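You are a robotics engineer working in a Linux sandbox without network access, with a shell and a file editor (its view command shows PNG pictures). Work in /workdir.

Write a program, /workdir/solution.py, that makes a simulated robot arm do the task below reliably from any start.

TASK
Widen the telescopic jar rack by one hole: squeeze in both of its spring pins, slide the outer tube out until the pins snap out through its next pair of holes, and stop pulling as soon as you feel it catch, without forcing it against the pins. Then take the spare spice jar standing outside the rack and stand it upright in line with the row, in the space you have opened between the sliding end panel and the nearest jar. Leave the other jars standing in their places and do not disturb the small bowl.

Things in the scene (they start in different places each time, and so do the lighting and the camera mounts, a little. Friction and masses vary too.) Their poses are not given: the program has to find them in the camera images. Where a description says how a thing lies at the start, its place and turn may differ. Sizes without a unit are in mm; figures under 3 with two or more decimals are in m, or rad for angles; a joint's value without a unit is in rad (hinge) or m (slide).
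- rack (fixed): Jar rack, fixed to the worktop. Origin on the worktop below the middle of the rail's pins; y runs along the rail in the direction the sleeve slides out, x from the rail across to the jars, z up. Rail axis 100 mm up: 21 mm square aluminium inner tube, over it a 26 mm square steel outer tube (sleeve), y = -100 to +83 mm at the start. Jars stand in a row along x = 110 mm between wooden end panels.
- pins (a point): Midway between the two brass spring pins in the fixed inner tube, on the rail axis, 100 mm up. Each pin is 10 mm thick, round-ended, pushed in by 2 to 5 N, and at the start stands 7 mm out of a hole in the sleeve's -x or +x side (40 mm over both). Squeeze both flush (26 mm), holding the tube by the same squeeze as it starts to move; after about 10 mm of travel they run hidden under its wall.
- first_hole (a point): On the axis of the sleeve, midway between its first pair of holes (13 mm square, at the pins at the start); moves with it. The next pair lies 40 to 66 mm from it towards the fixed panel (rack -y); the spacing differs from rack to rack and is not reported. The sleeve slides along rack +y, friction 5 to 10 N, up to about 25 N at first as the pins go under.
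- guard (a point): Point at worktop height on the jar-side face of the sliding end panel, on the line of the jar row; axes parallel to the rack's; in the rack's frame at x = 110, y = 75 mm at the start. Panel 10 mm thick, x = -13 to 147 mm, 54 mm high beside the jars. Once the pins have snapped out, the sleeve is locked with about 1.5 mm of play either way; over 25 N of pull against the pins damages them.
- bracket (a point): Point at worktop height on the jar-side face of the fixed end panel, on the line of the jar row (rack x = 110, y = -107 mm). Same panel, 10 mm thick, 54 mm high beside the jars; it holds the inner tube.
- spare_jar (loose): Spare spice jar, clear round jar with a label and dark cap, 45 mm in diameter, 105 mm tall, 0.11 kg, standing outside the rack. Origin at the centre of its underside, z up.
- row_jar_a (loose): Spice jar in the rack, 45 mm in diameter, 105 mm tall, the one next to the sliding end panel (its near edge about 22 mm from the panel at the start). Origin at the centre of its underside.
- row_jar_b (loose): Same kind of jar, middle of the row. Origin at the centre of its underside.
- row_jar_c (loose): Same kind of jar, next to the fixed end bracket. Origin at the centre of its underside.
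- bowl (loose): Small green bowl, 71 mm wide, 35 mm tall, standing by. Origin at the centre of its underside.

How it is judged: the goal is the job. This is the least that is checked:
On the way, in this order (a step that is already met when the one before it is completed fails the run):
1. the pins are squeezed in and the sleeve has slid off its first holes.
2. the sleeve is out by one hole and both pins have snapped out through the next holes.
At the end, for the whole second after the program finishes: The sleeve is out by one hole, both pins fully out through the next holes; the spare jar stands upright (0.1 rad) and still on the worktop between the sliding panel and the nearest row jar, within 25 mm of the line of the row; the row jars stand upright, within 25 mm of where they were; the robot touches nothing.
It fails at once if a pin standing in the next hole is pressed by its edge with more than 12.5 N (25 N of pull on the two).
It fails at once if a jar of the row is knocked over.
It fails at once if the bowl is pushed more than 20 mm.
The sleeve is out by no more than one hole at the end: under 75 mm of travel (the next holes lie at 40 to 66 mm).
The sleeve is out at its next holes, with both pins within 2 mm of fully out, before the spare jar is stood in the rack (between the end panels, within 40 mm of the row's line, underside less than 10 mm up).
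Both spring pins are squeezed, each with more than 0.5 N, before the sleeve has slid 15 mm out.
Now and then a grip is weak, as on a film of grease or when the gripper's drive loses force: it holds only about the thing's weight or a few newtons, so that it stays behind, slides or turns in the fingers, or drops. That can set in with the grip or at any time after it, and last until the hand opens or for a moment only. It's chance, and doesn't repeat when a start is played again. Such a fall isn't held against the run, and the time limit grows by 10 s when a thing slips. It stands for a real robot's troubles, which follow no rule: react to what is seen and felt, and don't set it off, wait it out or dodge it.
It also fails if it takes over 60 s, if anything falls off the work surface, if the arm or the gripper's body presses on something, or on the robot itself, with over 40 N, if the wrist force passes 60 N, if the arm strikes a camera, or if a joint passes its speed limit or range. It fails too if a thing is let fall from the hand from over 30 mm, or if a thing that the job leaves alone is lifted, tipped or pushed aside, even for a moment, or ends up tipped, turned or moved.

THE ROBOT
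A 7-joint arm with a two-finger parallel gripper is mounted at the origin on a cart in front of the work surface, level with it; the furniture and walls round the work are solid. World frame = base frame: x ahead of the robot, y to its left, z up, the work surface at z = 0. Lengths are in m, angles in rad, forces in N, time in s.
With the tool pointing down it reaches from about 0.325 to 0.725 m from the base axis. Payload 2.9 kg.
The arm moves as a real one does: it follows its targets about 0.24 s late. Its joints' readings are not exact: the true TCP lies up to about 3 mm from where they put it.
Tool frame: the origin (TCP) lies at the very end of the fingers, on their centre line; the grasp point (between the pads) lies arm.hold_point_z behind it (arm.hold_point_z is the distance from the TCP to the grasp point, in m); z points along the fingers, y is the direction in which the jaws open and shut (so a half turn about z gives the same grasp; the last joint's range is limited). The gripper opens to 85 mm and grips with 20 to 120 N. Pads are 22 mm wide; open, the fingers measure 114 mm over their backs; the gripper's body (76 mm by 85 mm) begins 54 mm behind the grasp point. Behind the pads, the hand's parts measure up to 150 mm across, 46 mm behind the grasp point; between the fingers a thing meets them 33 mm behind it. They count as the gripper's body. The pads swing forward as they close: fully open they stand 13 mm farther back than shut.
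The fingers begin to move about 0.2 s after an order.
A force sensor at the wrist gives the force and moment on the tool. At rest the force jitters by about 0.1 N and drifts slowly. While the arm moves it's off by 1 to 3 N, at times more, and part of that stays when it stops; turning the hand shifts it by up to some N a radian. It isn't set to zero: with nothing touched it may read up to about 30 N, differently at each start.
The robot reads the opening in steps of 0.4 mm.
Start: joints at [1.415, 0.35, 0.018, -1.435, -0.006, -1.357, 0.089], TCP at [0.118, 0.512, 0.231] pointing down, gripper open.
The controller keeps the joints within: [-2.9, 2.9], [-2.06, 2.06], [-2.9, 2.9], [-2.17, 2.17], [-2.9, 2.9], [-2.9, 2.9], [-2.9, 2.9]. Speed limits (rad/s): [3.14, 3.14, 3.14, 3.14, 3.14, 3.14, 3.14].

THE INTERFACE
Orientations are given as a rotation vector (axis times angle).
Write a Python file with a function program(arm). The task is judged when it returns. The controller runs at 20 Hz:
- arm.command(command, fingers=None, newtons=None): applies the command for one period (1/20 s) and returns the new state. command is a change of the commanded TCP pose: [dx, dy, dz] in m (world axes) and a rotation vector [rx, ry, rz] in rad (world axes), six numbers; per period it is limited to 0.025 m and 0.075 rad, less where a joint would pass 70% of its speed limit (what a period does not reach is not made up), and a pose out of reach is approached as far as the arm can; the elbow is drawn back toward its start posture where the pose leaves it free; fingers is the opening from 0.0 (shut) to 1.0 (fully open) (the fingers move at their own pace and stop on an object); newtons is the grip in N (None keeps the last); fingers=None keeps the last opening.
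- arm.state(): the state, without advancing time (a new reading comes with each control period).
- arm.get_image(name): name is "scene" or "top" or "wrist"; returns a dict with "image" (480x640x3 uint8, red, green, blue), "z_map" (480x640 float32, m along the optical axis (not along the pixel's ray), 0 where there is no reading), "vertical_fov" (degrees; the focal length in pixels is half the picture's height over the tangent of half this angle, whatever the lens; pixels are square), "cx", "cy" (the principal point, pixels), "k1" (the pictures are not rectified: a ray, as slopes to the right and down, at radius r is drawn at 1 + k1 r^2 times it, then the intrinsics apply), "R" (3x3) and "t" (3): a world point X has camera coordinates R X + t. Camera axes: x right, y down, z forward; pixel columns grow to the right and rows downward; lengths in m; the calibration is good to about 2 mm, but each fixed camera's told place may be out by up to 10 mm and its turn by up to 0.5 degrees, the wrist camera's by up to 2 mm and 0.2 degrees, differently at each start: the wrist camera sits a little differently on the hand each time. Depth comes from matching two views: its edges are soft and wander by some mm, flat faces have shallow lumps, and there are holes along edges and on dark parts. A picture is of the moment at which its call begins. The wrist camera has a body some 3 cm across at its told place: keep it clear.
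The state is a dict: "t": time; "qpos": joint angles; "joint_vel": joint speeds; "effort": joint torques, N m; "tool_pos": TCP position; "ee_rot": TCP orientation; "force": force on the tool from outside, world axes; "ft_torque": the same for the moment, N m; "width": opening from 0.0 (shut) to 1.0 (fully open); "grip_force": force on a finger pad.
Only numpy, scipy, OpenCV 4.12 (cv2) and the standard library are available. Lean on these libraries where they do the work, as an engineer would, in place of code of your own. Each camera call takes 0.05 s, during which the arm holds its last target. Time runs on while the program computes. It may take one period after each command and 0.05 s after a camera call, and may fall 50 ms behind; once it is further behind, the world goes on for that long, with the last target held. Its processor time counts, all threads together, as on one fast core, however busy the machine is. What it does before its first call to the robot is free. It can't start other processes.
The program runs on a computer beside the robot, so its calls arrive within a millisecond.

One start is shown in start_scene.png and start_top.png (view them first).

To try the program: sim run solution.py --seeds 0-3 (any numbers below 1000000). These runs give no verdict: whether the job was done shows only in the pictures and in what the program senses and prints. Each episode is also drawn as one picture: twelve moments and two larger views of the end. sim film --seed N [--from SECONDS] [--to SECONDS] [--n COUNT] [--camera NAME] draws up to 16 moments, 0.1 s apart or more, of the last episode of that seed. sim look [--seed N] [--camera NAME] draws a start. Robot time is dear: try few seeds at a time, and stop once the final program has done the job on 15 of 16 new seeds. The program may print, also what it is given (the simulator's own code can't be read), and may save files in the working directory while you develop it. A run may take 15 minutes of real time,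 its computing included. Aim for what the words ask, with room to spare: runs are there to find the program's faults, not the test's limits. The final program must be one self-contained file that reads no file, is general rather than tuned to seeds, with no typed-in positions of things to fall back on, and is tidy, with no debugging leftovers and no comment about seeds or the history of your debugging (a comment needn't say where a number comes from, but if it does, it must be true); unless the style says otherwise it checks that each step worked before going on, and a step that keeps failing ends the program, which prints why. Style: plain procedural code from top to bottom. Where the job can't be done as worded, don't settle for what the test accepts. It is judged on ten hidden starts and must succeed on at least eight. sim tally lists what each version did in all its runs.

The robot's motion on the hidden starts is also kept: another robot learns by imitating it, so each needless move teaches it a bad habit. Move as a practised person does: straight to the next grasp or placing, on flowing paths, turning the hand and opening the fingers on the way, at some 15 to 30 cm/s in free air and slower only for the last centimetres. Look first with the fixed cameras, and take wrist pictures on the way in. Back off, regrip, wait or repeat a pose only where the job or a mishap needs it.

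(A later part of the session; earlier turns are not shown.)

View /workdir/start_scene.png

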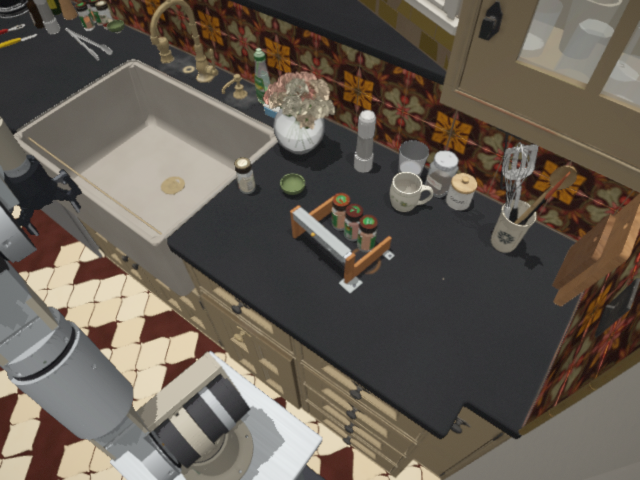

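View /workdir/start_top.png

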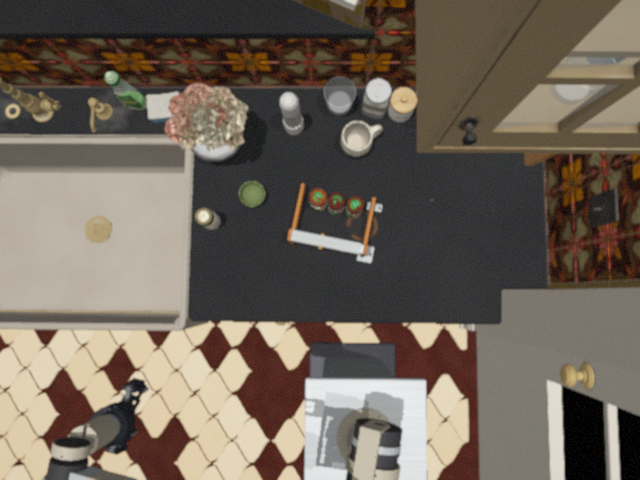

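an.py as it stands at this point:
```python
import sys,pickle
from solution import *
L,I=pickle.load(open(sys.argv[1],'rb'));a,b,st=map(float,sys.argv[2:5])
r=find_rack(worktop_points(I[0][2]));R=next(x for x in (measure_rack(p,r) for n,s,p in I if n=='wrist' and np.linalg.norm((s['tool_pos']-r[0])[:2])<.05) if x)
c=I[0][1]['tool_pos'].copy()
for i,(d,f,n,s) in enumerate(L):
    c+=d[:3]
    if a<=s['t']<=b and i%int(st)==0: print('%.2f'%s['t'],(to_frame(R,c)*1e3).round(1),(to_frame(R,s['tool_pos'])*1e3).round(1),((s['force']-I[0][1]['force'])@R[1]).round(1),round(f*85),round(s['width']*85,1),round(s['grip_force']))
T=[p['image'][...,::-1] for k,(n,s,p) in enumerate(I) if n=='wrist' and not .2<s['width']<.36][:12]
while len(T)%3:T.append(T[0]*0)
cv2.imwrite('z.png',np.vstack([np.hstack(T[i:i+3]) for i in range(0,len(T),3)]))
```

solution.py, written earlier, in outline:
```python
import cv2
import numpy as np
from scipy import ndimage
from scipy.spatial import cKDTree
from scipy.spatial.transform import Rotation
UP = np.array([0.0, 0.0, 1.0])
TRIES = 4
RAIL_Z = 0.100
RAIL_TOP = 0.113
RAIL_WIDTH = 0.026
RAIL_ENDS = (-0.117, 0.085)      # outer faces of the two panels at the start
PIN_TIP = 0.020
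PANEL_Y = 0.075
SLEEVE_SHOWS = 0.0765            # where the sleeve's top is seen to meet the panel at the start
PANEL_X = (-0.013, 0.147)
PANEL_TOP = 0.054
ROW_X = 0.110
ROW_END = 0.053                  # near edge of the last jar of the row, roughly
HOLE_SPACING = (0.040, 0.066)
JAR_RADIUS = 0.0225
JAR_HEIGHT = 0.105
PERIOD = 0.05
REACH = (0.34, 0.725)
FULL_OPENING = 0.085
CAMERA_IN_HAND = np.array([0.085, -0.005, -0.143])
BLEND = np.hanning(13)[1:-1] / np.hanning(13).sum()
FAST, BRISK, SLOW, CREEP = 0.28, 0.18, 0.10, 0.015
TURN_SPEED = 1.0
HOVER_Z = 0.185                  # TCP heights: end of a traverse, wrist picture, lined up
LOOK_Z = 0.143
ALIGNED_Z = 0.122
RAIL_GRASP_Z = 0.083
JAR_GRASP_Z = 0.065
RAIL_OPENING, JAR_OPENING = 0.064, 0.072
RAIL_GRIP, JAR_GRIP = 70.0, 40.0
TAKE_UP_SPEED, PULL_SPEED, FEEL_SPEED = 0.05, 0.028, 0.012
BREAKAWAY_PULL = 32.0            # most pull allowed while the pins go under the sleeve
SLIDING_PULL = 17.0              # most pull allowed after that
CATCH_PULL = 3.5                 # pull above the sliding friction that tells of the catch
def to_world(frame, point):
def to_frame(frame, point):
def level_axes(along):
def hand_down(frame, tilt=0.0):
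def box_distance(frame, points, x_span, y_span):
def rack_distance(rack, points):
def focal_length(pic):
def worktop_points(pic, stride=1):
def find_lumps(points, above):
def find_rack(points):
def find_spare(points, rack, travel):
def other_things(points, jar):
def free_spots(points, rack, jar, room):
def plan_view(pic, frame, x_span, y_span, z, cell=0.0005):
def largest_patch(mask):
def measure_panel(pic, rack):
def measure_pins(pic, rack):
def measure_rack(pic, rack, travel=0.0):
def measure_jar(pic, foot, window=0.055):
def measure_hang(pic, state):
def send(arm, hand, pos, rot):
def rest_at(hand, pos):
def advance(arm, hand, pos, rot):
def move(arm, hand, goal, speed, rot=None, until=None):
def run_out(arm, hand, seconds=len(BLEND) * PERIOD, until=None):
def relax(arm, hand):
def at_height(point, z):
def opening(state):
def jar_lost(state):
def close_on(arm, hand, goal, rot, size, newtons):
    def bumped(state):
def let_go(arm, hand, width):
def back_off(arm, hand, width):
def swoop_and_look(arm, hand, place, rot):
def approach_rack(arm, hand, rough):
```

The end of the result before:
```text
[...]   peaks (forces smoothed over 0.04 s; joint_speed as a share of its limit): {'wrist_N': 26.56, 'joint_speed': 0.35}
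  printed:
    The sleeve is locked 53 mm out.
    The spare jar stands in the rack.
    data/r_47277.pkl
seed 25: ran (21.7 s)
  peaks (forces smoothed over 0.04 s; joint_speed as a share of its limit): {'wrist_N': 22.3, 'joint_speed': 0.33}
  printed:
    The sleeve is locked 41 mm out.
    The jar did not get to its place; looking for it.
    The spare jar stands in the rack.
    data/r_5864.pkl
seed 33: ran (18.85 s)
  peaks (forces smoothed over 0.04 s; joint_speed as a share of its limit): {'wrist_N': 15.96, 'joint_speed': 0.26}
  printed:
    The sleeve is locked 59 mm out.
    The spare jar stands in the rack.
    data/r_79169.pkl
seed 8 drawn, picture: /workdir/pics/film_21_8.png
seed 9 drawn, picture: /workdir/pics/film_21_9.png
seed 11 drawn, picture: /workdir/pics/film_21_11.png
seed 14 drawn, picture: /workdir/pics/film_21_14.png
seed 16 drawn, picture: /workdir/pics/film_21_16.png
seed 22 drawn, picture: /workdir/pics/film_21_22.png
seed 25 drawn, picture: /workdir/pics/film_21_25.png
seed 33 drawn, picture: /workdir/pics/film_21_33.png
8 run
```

```bash
cd /workdir; python3 an.py data/r_5864.pkl 11.5 19 2; cp z.png z2.png; python3 an.py data/r_90995.pkl 4.2 12.5 2; cat > t2.py <<'E'
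import sys,pickle
from solution import *
L,I=pickle.load(open(sys.argv[1],'rb'))
r=find_rack(worktop_points(I[0][2]));R=measure_rack(I[1][2],r)
for n,s,p in I[1:]: print(s['t'],(to_frame(R,s['tool_pos'])*1e3).round(1),measure_panel(p,R),measure_pins(p,R))
E
python3 t2.py data/r_90995.pkl
```

View /workdir/z.png

View /workdir/z2.png

```text
11.50 [ 11.1 409.6  85.9] [ 10.  407.7  68. ] [ 0.2 -0.4  0.8] 0 44.7 5
11.60 [ 11.1 409.6 102.9] [  8.7 406.6  71.3] [ 0.1  0.3 -0.7] 0 44.7 4
11.70 [ 11.1 409.4 121.5] [  9.8 407.3  83.5] [-0.8  0.2  0.2] 0 44.7 3
11.80 [ 11.9 406.9 138.5] [ 10.7 408.   99.3] [-0.6  0.5  0.6] 0 44.0 4
11.90 [ 14.7 397.7 151. ] [ 11.  408.  116.1] [-0.  -1.1  0.4] 0 31.0 0
12.00 [ 17.1 389.8 155. ] [ 11.1 406.5 131.9] [0.1 2.4 1.9] 72 14.8 0
12.10 [ 17.1 389.8 155. ] [ 13.8 399.2 144.5] [ 0.3 -0.6 -0.2] 72 0.4 0
12.20 [ 17.1 389.8 155. ] [ 16.7 392.4 151.6] [0.1 0.1 1.5] 72 5.8 0
12.30 [ 17.1 389.8 155. ] [ 19.2 386.9 154.8] [-0.1 -0.8 -0. ] 72 20.5 0
12.40 [ 17.1 389.8 155.1] [ 18.  387.5 156.3] [ 0.7 -0.1 -0.1] 72 35.7 0
12.50 [ 17.1 389.8 157. ] [ 16.7 389.6 157. ] [-0.2  0.3  0.2] 72 50.4 0
12.60 [ 17.1 389.8 162.9] [ 15.9 390.9 157.9] [-0.8  0.4  0.4] 72 64.9 0
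12.70 [ 17.1 389.8 171.7] [ 16.5 389.9 160.3] [ 0.1 -0.4 -0.4] 72 72.1 0
12.80 [ 17.1 389.8 179.5] [ 17.  389.4 165.6] [0.9 0.4 0.2] 72 72.1 0
12.90 [ 17.1 389.8 183.2] [ 17.3 389.5 172.7] [-0.1 -0.4  1.2] 72 72.1 0
13.00 [ 17.1 389.8 183.9] [ 17.5 389.5 179.2] [ 0.1 -0.5 -0.1] 72 72.1 0
13.10 [ 17.1 389.8 183.9] [ 17.4 389.5 183.3] [-0.4 -0.2 -0.1] 72 72.1 0
13.20 [ 17.1 389.8 183.9] [ 17.2 389.6 185.1] [0.  0.5 0.3] 72 72.1 0
13.30 [ 17.1 389.8 183.9] [ 17.2 389.5 185.9] [0.1 0.2 0.2] 72 72.1 0
13.45 [ 16.6 390.7 183.8] [ 17.4 389.1 186.4] [-0.2 -0.   0.1] 72 72.1 0
13.55 [ 14.7 394.5 182.8] [ 17.6 389.  186.6] [-0.4 -0.   0. ] 72 72.1 0
13.65 [ 11.8 400.4 179.2] [ 17.6 389.1 186.6] [-0.4  0.   0.3] 72 72.1 0
13.75 [  9.2 405.4 172.3] [ 17.1 389.8 186.6] [-0.1  0.2 -0.1] 72 72.1 0
13.90 [  8.1 407.7 162.8] [ 15.6 399.1 184.5] [-0.4 -0.1 -0.4] 72 72.1 0
14.00 [  8.  408.  152.4] [ 11.2 405.8 177.7] [-0.7 -1.1 -0.6] 72 72.1 0
14.10 [  8.  408.1 141.9] [  8.3 409.3 168.8] [-0.7 -0.4  0.7] 72 72.1 0
14.20 [  8.  408.3 131.4] [  8.1 408.9 158.7] [0.6 0.7 0. ] 72 72.1 0
14.30 [  8.  408.5 121. ] [  7.8 409.2 148.2] [1.  1.  1.2] 72 72.1 0
14.40 [  8.  408.6 110.8] [  7.7 409.2 137.7] [0.8 0.1 0.6] 72 72.1 0
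14.50 [  8.  408.6 100.7] [  8.1 408.8 127.4] [ 0.2 -0.1  1. ] 72 72.1 0
14.60 [  8.  408.6  90.6] [  8.4 408.3 117.1] [0.3 0.  0.1] 72 72.1 0
14.70 [  8.  408.6  80.8] [  8.6 408.1 107. ] [-1.2 -0.4  0.9] 72 72.1 0
14.80 [  8.  408.6  72.8] [  8.8 407.9  96.9] [-0.6  0.1 -1.6] 72 72.1 0
14.90 [  8.  408.6  67.7] [  8.8 407.7  87.5] [-0.1  0.6  0.4] 72 72.1 0
15.00 [  8.  408.6  65.7] [  8.9 407.6  79.6] [1.  1.  0.3] 72 72.1 0
15.10 [  8.  408.6  65.4] [  8.7 407.6  74.1] [-0.1  0.1 -0.1] 72 72.1 0
15.20 [  8.  408.6  65.4] [  8.6 407.7  70.9] [-0.2 -0.2  0.6] 0 72.1 0
15.30 [  8.  408.6  65.4] [  8.6 407.8  69.5] [-0.3  0.2  0.3] 0 72.1 0
15.40 [  8.  408.6  65.4] [  8.6 407.9  68.9] [-0.1 -0.4  0.3] 0 66.3 0
15.50 [  8.  408.6  65.4] [  8.6 407.9  68.5] [0.1 0.  0.2] 0 51.9 0
15.60 [  8.  408.6  65.4] [  8.8 407.9  68.7] [-0.2 -0.2  2.6] 0 43.6 41
15.70 [  8.  408.6  66. ] [  8.8 407.9  68.7] [ 0.3 -0.3  2.9] 0 43.6 41
15.80 [  8.  408.6  69.7] [  8.8 407.9  68.7] [-0.1  0.2  3.5] 0 43.6 41
15.90 [  8.  408.6  79.1] [  8.8 407.9  68.7] [ 0.2 -0.1  3.6] 0 43.6 41
16.00 [  8.  408.6  94.2] [  6.5 406.2  68.9] [-0.3 -0.8 -1.6] 0 43.6 41
16.10 [  8.  408.6 112.4] [  4.5 404.8  76. ] [-0.3 -0.2 -1.8] 0 43.6 41
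16.20 [  8.3 407.8 130.6] [  6.4 406.5  91. ] [-0.1  0.5 -1.1] 0 43.6 41
16.30 [ 10.  402.4 145.7] [  6.9 406.8 107.4] [-1.3  0.5 -1.1] 0 43.6 41
16.40 [ 14.2 388.9 155.2] [  6.8 406.6 123.9] [-1.9  0.9 -0.6] 0 43.6 41
16.50 [ 21.1 367.3 159.2] [  8.5 402.5 138.4] [ 0.1  0.7 -0.6] 0 43.6 41
16.60 [ 29.3 341.2 160. ] [ 13.2 390.4 149.6] [ 0.3  1.1 -1.5] 0 43.6 41
16.70 [ 37.8 314.2 160.2] [ 21.3 372.4 157.6] [-1.1  1.6  1.1] 0 43.6 41
16.80 [ 46.3 287.2 160.5] [ 30.6 350.2 162.2] [-1.   1.6 -0.2] 0 43.6 41
16.90 [ 54.8 260.2 160.7] [ 38.9 324.6 163.7] [ 0.3  1.7 -1.1] 0 43.6 41
17.00 [ 63.3 233.2 161. ] [ 47.3 298.1 164.4] [-0.7  1.4 -0.6] 0 43.6 41
17.10 [ 71.8 206.2 161.2] [ 55.9 271.3 164.9] [ 0.7  2.7 -3.2] 0 43.6 41
17.20 [ 80.3 179.2 161.5] [ 64.2 244.3 165.2] [ 0.1  1.8 -0.5] 0 43.6 41
17.30 [ 88.8 152.3 161.7] [ 70.3 216.5 165.6] [ 1.3  0.5 -2.9] 0 43.6 41
17.45 [ 97.  126.1 161.5] [ 81.3 176.  166.9] [-3.   2.  -2.7] 0 43.6 41
17.55 [103.8 104.5 159. ] [ 88.  151.5 167.2] [ 0.3 -0.1 -0.5] 0 43.6 41
17.65 [108.   91.  152.4] [ 94.8 131.5 166.6] [ 0.5 -0.4 -2. ] 0 43.6 41
17.75 [109.7  85.7 141.6] [100.5 111.2 164. ] [ 0.8 -1.  -2. ] 0 43.6 41
17.85 [110.   84.8 128.5] [104.1  95.1 158.1] [ 0.1 -0.1 -0.3] 0 43.6 41
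17.95 [110.   84.8 115. ] [109.1  87.  149.7] [-0.4 -0.3 -0.9] 0 43.6 41
18.05 [110.   84.8 101.5] [112.6  84.4 137.9] [ 0.6 -0.6 -0.9] 0 43.6 41
18.15 [110.   84.8  89.1] [112.   84.3 123.7] [-0.9 -0.2 -1.9] 0 43.6 41
18.25 [110.   84.8  79.7] [111.5  84.3 109.9] [ 0.4  1.4 -1.1] 0 43.6 41
18.35 [110.   84.8  74.1] [111.1  84.4  97.5] [ 0.5 -0.7 -1.1] 0 43.6 41
18.45 [110.   84.8  71.4] [110.8  84.4  87.7] [-0.4  0.1 -2. ] 0 43.6 41
18.55 [110.   84.8  69.8] [110.6  84.5  81. ] [ 0.   0.1 -1.2] 0 43.6 41
18.65 [110.   84.8  68.3] [110.6  84.7  76.8] [ 0.2 -0.4 -1.7] 0 43.6 41
18.75 [110.   84.8  66.8] [110.5  84.9  74.1] [-0.2 -0.3 -0.9] 0 43.6 41
18.85 [110.   84.8  65.3] [110.4  85.1  72. ] [ 0.3  0.5 -1.2] 0 43.6 41
18.95 [110.   84.8  63.8] [110.5  84.6  70.3] [-0.1  0.1 -1.3] 0 43.6 41
4.20 [  0.  -56.6  84.2] [  0.4 -57.6 101.6] [ 0.9 -0.8  0.1] 64 64.1 0
4.30 [  0.  -56.6  83.2] [  0.4 -57.5  94.5] [ 0.3 -0.3  0.2] 64 64.1 0
4.40 [  0.  -56.6  83.1] [  0.5 -57.5  90.1] [-0.1 -0.2 -0.4] 64 64.1 0
4.50 [  0.  -56.6  83.1] [  0.5 -57.4  87.9] [ 0.4 -0.3 -0.1] 0 64.1 0
4.60 [  0.  -56.6  83.1] [  0.6 -57.4  86.9] [ 0.8 -0.6 -0.2] 0 64.1 0
4.70 [  0.  -56.6  83.1] [  0.5 -57.4  86.3] [ 0.4 -0.3  0.1] 0 50.8 0
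4.80 [  0.  -56.6  83.1] [  1.3 -57.4  86. ] [ 1.7 -0.3  4.9] 0 36.0 2
4.90 [  0.  -56.6  83.1] [  1.  -57.5  86.4] [ 0.9  0.3 13. ] 0 24.9 75
5.05 [ -0.  -51.6  83.8] [  1.  -57.5  86.3] [-2.7 -1.  14.8] 0 24.9 75
5.15 [ -0.2 -46.6  84.7] [  1.  -57.5  86.3] [-5.4 -2.  18.2] 0 24.9 76
5.25 [ -0.6 -41.6  85.8] [  1.  -57.5  86.3] [-3.5 -3.1 15.5] 0 24.9 75
5.40 [ -0.9 -34.1  87. ] [  1.  -57.7  86.4] [ 1.3 -5.2  5.5] 0 24.9 74
5.50 [ -0.8 -29.1  87.4] [  1.  -57.4  86.5] [  3.7 -11.1   0.2] 0 24.9 73
5.60 [ -0.6 -26.3  87.2] [  1.  -56.4  86.6] [  4.6 -14.6  -7.8] 0 24.9 72
5.75 [ -0.3 -22.1  86.5] [  1.  -52.2  86.6] [  3.9 -13.   -7.8] 0 24.9 72
5.85 [ -0.  -19.3  86. ] [  1.  -43.5  86.6] [ 4.5 -7.2 -7.6] 0 24.9 72
5.95 [  0.2 -16.5  85.6] [  1.  -39.6  86.5] [ 2.5 -7.1 -5.5] 0 24.9 72
6.10 [  0.4 -12.3  85.2] [  0.9 -35.2  86.5] [ 2.7 -7.8 -2.9] 0 24.9 72
6.20 [ 0.5 -9.5 85.1] [  0.9 -32.7  86.5] [ 1.1 -8.5 -1.5] 0 24.9 73
6.30 [ 0.5 -7.2 85. ] [  0.9 -29.7  86.5] [-0.1 -8.1  0.5] 0 24.9 73
6.45 [ 0.4 -5.2 85.1] [  0.9 -25.4  86.5] [-0.3 -8.6  2.2] 0 24.9 73
6.55 [ 0.3 -4.  85.3] [  0.9 -23.1  86.5] [-0.6 -7.6  1.6] 0 24.9 73
6.65 [ 0.3 -2.8 85.4] [  0.9 -21.7  86.5] [-0.2 -8.1  0.8] 0 24.9 73
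6.80 [  0.9 -21.1  86.5] [  0.9 -19.8  86.5] [ 0.7 -7.5  0.3] 0 24.9 73
6.90 [  0.9 -21.1  86.5] [  0.9 -19.7  86.4] [-3.6 -4.   8.1] 0 24.9 74
7.00 [  0.9 -21.1  86.5] [  0.9 -19.6  86.4] [-5.2 -2.   9.9] 64 24.9 74
7.10 [  0.9 -21.1  86.5] [  0.9 -19.6  86.4] [-0.6 -0.3  6.9] 64 24.9 74
7.25 [  0.9 -21.   86.5] [ -0.1 -20.9  85.5] [ 0.6 -0.4 -0.3] 64 45.4 0
7.35 [  0.9 -20.1  86.5] [  0.5 -21.4  86.7] [ 0.7 -0.1  0.3] 64 60.2 0
7.45 [  0.7 -17.   86.4] [  0.9 -21.4  87.9] [ 0.5 -0.4 -0.1] 64 64.1 0
7.55 [  0.4 -11.6  86. ] [  0.9 -20.8  88.4] [ 0.1 -0.3 -0.1] 64 64.1 0
7.65 [ 0.  -6.2 85.1] [  0.7 -19.6  88.2] [ 0.2  0.1 -0.2] 64 64.1 0
7.75 [-0.2 -3.1 84. ] [ -0.1 -16.6  88.2] [ 1.4 -1.1 -1.1] 64 64.1 0
7.85 [-0.2 -2.2 83.3] [ -0.8 -10.6  88.7] [ 0.9 -0.5  0. ] 64 64.1 0
7.95 [-0.2 -2.1 83.1] [-0.7 -5.1 89.6] [ 0.8 -0.5 -0.3] 64 64.1 0
8.05 [-0.2 -2.1 83.1] [-1.6 -0.3 88.5] [ 1.  -0.1 -1. ] 0 64.1 0
8.15 [-0.2 -2.1 83.1] [-1.  -0.6 87.5] [ 0.2 -0.  -0. ] 0 64.1 0
8.25 [-0.2 -2.1 83.1] [-0.4 -1.9 86.8] [ 0.5 -0.3 -0.1] 0 58.4 0
8.35 [-0.2 -2.1 83.1] [-0.1 -2.5 86.3] [ 0.5 -0.  -0.2] 0 43.6 0
8.45 [-0.2 -2.1 83.1] [ 0.1 -2.8 86.1] [ 0.6  0.1 -0.3] 0 28.5 0
8.60 [-0.2 -1.5 83.2] [ 1.  -2.6 86.5] [ 0.4 -0.2  3. ] 0 24.9 76
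8.70 [-0.2 -0.3 83.4] [ 1.  -2.6 86.5] [ 0.2 -0.   3.3] 0 24.9 76
8.80 [-0.3  0.9 83.6] [ 1.  -2.6 86.4] [ 0.2 -0.2  3.6] 0 24.9 76
8.90 [-0.3  2.1 83.8] [ 1.  -2.6 86.5] [-0.2 -0.7  2.6] 0 24.9 76
9.05 [-0.4  3.9 84.1] [ 1.  -2.6 86.4] [-2.4 -1.2  4. ] 0 24.9 76
9.15 [-0.6  5.1 84.3] [ 1.  -2.6 86.5] [-2.2 -3.9  3.2] 0 24.9 76
9.25 [-0.8  6.3 84.5] [ 1.  -2.7 86.5] [-1.8 -4.   0.3] 0 24.9 75
9.40 [-1.   8.1 84.4] [ 1.  -2.7 86.5] [-1.4 -6.6 -2.3] 0 24.9 75
9.50 [-1.1  9.3 84.3] [ 1.  -2.7 86.5] [-1.6 -7.9 -2.2] 0 24.9 75
9.65 [-1.3 11.1 84.1] [ 1.  -1.4 86.5] [-1.1 -7.8 -2.3] 0 24.9 75
9.75 [-1.4 12.3 84. ] [ 1.  -0.3 86.5] [-1.1 -8.  -2.1] 0 24.9 75
9.85 [-1.5 13.5 83.9] [ 1.   0.9 86.5] [-0.5 -8.3 -1.5] 0 24.9 75
10.00 [-1.6 15.3 83.8] [ 1.   2.8 86.5] [-0.8 -7.8 -1.1] 0 24.9 75
10.10 [-1.6 16.5 83.7] [ 1.   3.9 86.5] [-0.4 -7.9 -0.9] 0 24.9 75
10.20 [-1.7 17.7 83.7] [ 1.   5.1 86.5] [-0.6 -7.8 -0.7] 0 24.9 75
10.35 [-1.8 19.5 83.6] [ 1.   7.  86.5] [-0.4 -7.6 -0.4] 0 24.9 75
10.45 [-1.9 20.7 83.6] [ 1.   8.1 86.5] [-0.3 -7.6  0. ] 0 24.9 75
10.55 [-1.9 21.9 83.6] [ 1.   9.8 86.5] [-0.3 -6.8 -0. ] 0 24.9 75
10.70 [ 1.  11.8 86.5] [ 1.  14.9 86.5] [ 2.7 -4.6 -1.9] 0 24.9 75
10.80 [ 1.  11.8 86.5] [ 1.  15.  86.5] [ 2.2 -3.7 -2.8] 0 24.9 75
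10.90 [ 1.  11.8 86.5] [ 0.9 15.  86.5] [ 2.7 -2.4 -3.4] 64 24.9 75
11.00 [ 1.  11.8 86.5] [ 0.9 15.1 86.5] [ 3.3 -1.9 -4.9] 64 24.9 75
11.15 [ 1.  11.8 86.6] [-2.3 18.9 86.7] [-0.3  0.8 -0.2] 64 45.4 0
11.25 [ 1.  11.8 88.4] [-2.3 19.5 87.2] [-0.2  0.8  0.2] 64 60.2 0
11.35 [ 1.  11.8 94.8] [-0.8 15.8 88.3] [ 0.7  1.2 -1.6] 64 64.1 0
11.45 [  1.   11.8 107.3] [ 0.7 12.4 91.1] [ 1.1  0.6 -1.5] 64 64.1 0
11.55 [  0.9  11.9 124.4] [ 1.8  9.4 97.7] [ 1.1  0.5 -0.6] 64 64.1 0
11.65 [ -0.6  14.  141.7] [  2.    8.9 109. ] [-0.2 -0.2 -2. ] 64 64.1 0
11.75 [ -6.   21.4 155.1] [  1.9   9.7 123.8] [ 1.  -0.5  0.3] 64 64.1 0
11.90 [-16.6  35.7 163.3] [ -0.2  11.5 145.3] [2.1 0.2 1.5] 72 64.1 0
12.00 [-31.   55.4 167.5] [ -5.7  19.6 154.7] [-0.   0.8  0.1] 72 64.1 0
12.10 [-46.8  77.  170.3] [-13.9  33.1 162.9] [ 1.6  0.9 -0.5] 72 72.1 0
12.20 [-62.8  98.8 172.9] [-24.   52.3 170.5] [-0.4 -0.1  0.6] 72 72.1 0
12.30 [-78.7 120.5 175.6] [-38.3  72.6 174.5] [ 0.5  0.5 -0.3] 72 72.1 0
12.40 [-94.1 141.5 177.9] [-53.6  93.8 177.7] [-0.5 -1.7  1.3] 72 72.1 0
12.50 [-106.9  159.   177.9] [-69.3 115.3 180.6] [ 0.2 -1.9  0.7] 72 72.1 0
2.65 [-25.6 -48.7 186.6] 0.07650000000000004 None
3.25 [ -2.4 -63.6 163.1] None None
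4.9 [  1.  -57.5  86.4] None None
5.3 [  1.  -57.6  86.4] None None
5.65 [  1.  -54.7  86.6] None None
6.0 [  1.  -38.1  86.5] 0.0405 None
6.35 [  0.9 -28.2  86.5] 0.05050000000000001 None
6.65 [  0.9 -21.7  86.5] 0.08500000000000005 None
7.15 [  0.3 -19.9  85.2] 0.08500000000000005 None
8.5 [ 1.  -2.6 86.4] 0.05900000000000002 None
8.9 [ 1.  -2.6 86.5] 0.05900000000000002 None
9.25 [ 1.  -2.7 86.5] 0.05850000000000002 None
9.55 [ 1.  -2.5 86.5] 0.05900000000000002 None
9.9 [ 1.   1.6 86.5] 0.06300000000000003 None
10.25 [ 1.   5.8 86.5] 0.06750000000000003 None
10.55 [ 1.   9.8 86.5] 0.09750000000000006 None
11.05 [-0.8 15.6 86.5] 0.09850000000000006 None
11.75 [  1.9   9.7 123.8] 0.09850000000000006 None
12.7 [-100.8  157.2  182.5] 0.1370000000000001 None
16.3 [ -6.2 120.7 220.2] 0.1305000000000001 None
19.45 [110.3  45.8 103. ] 0.08000000000000004 None
```

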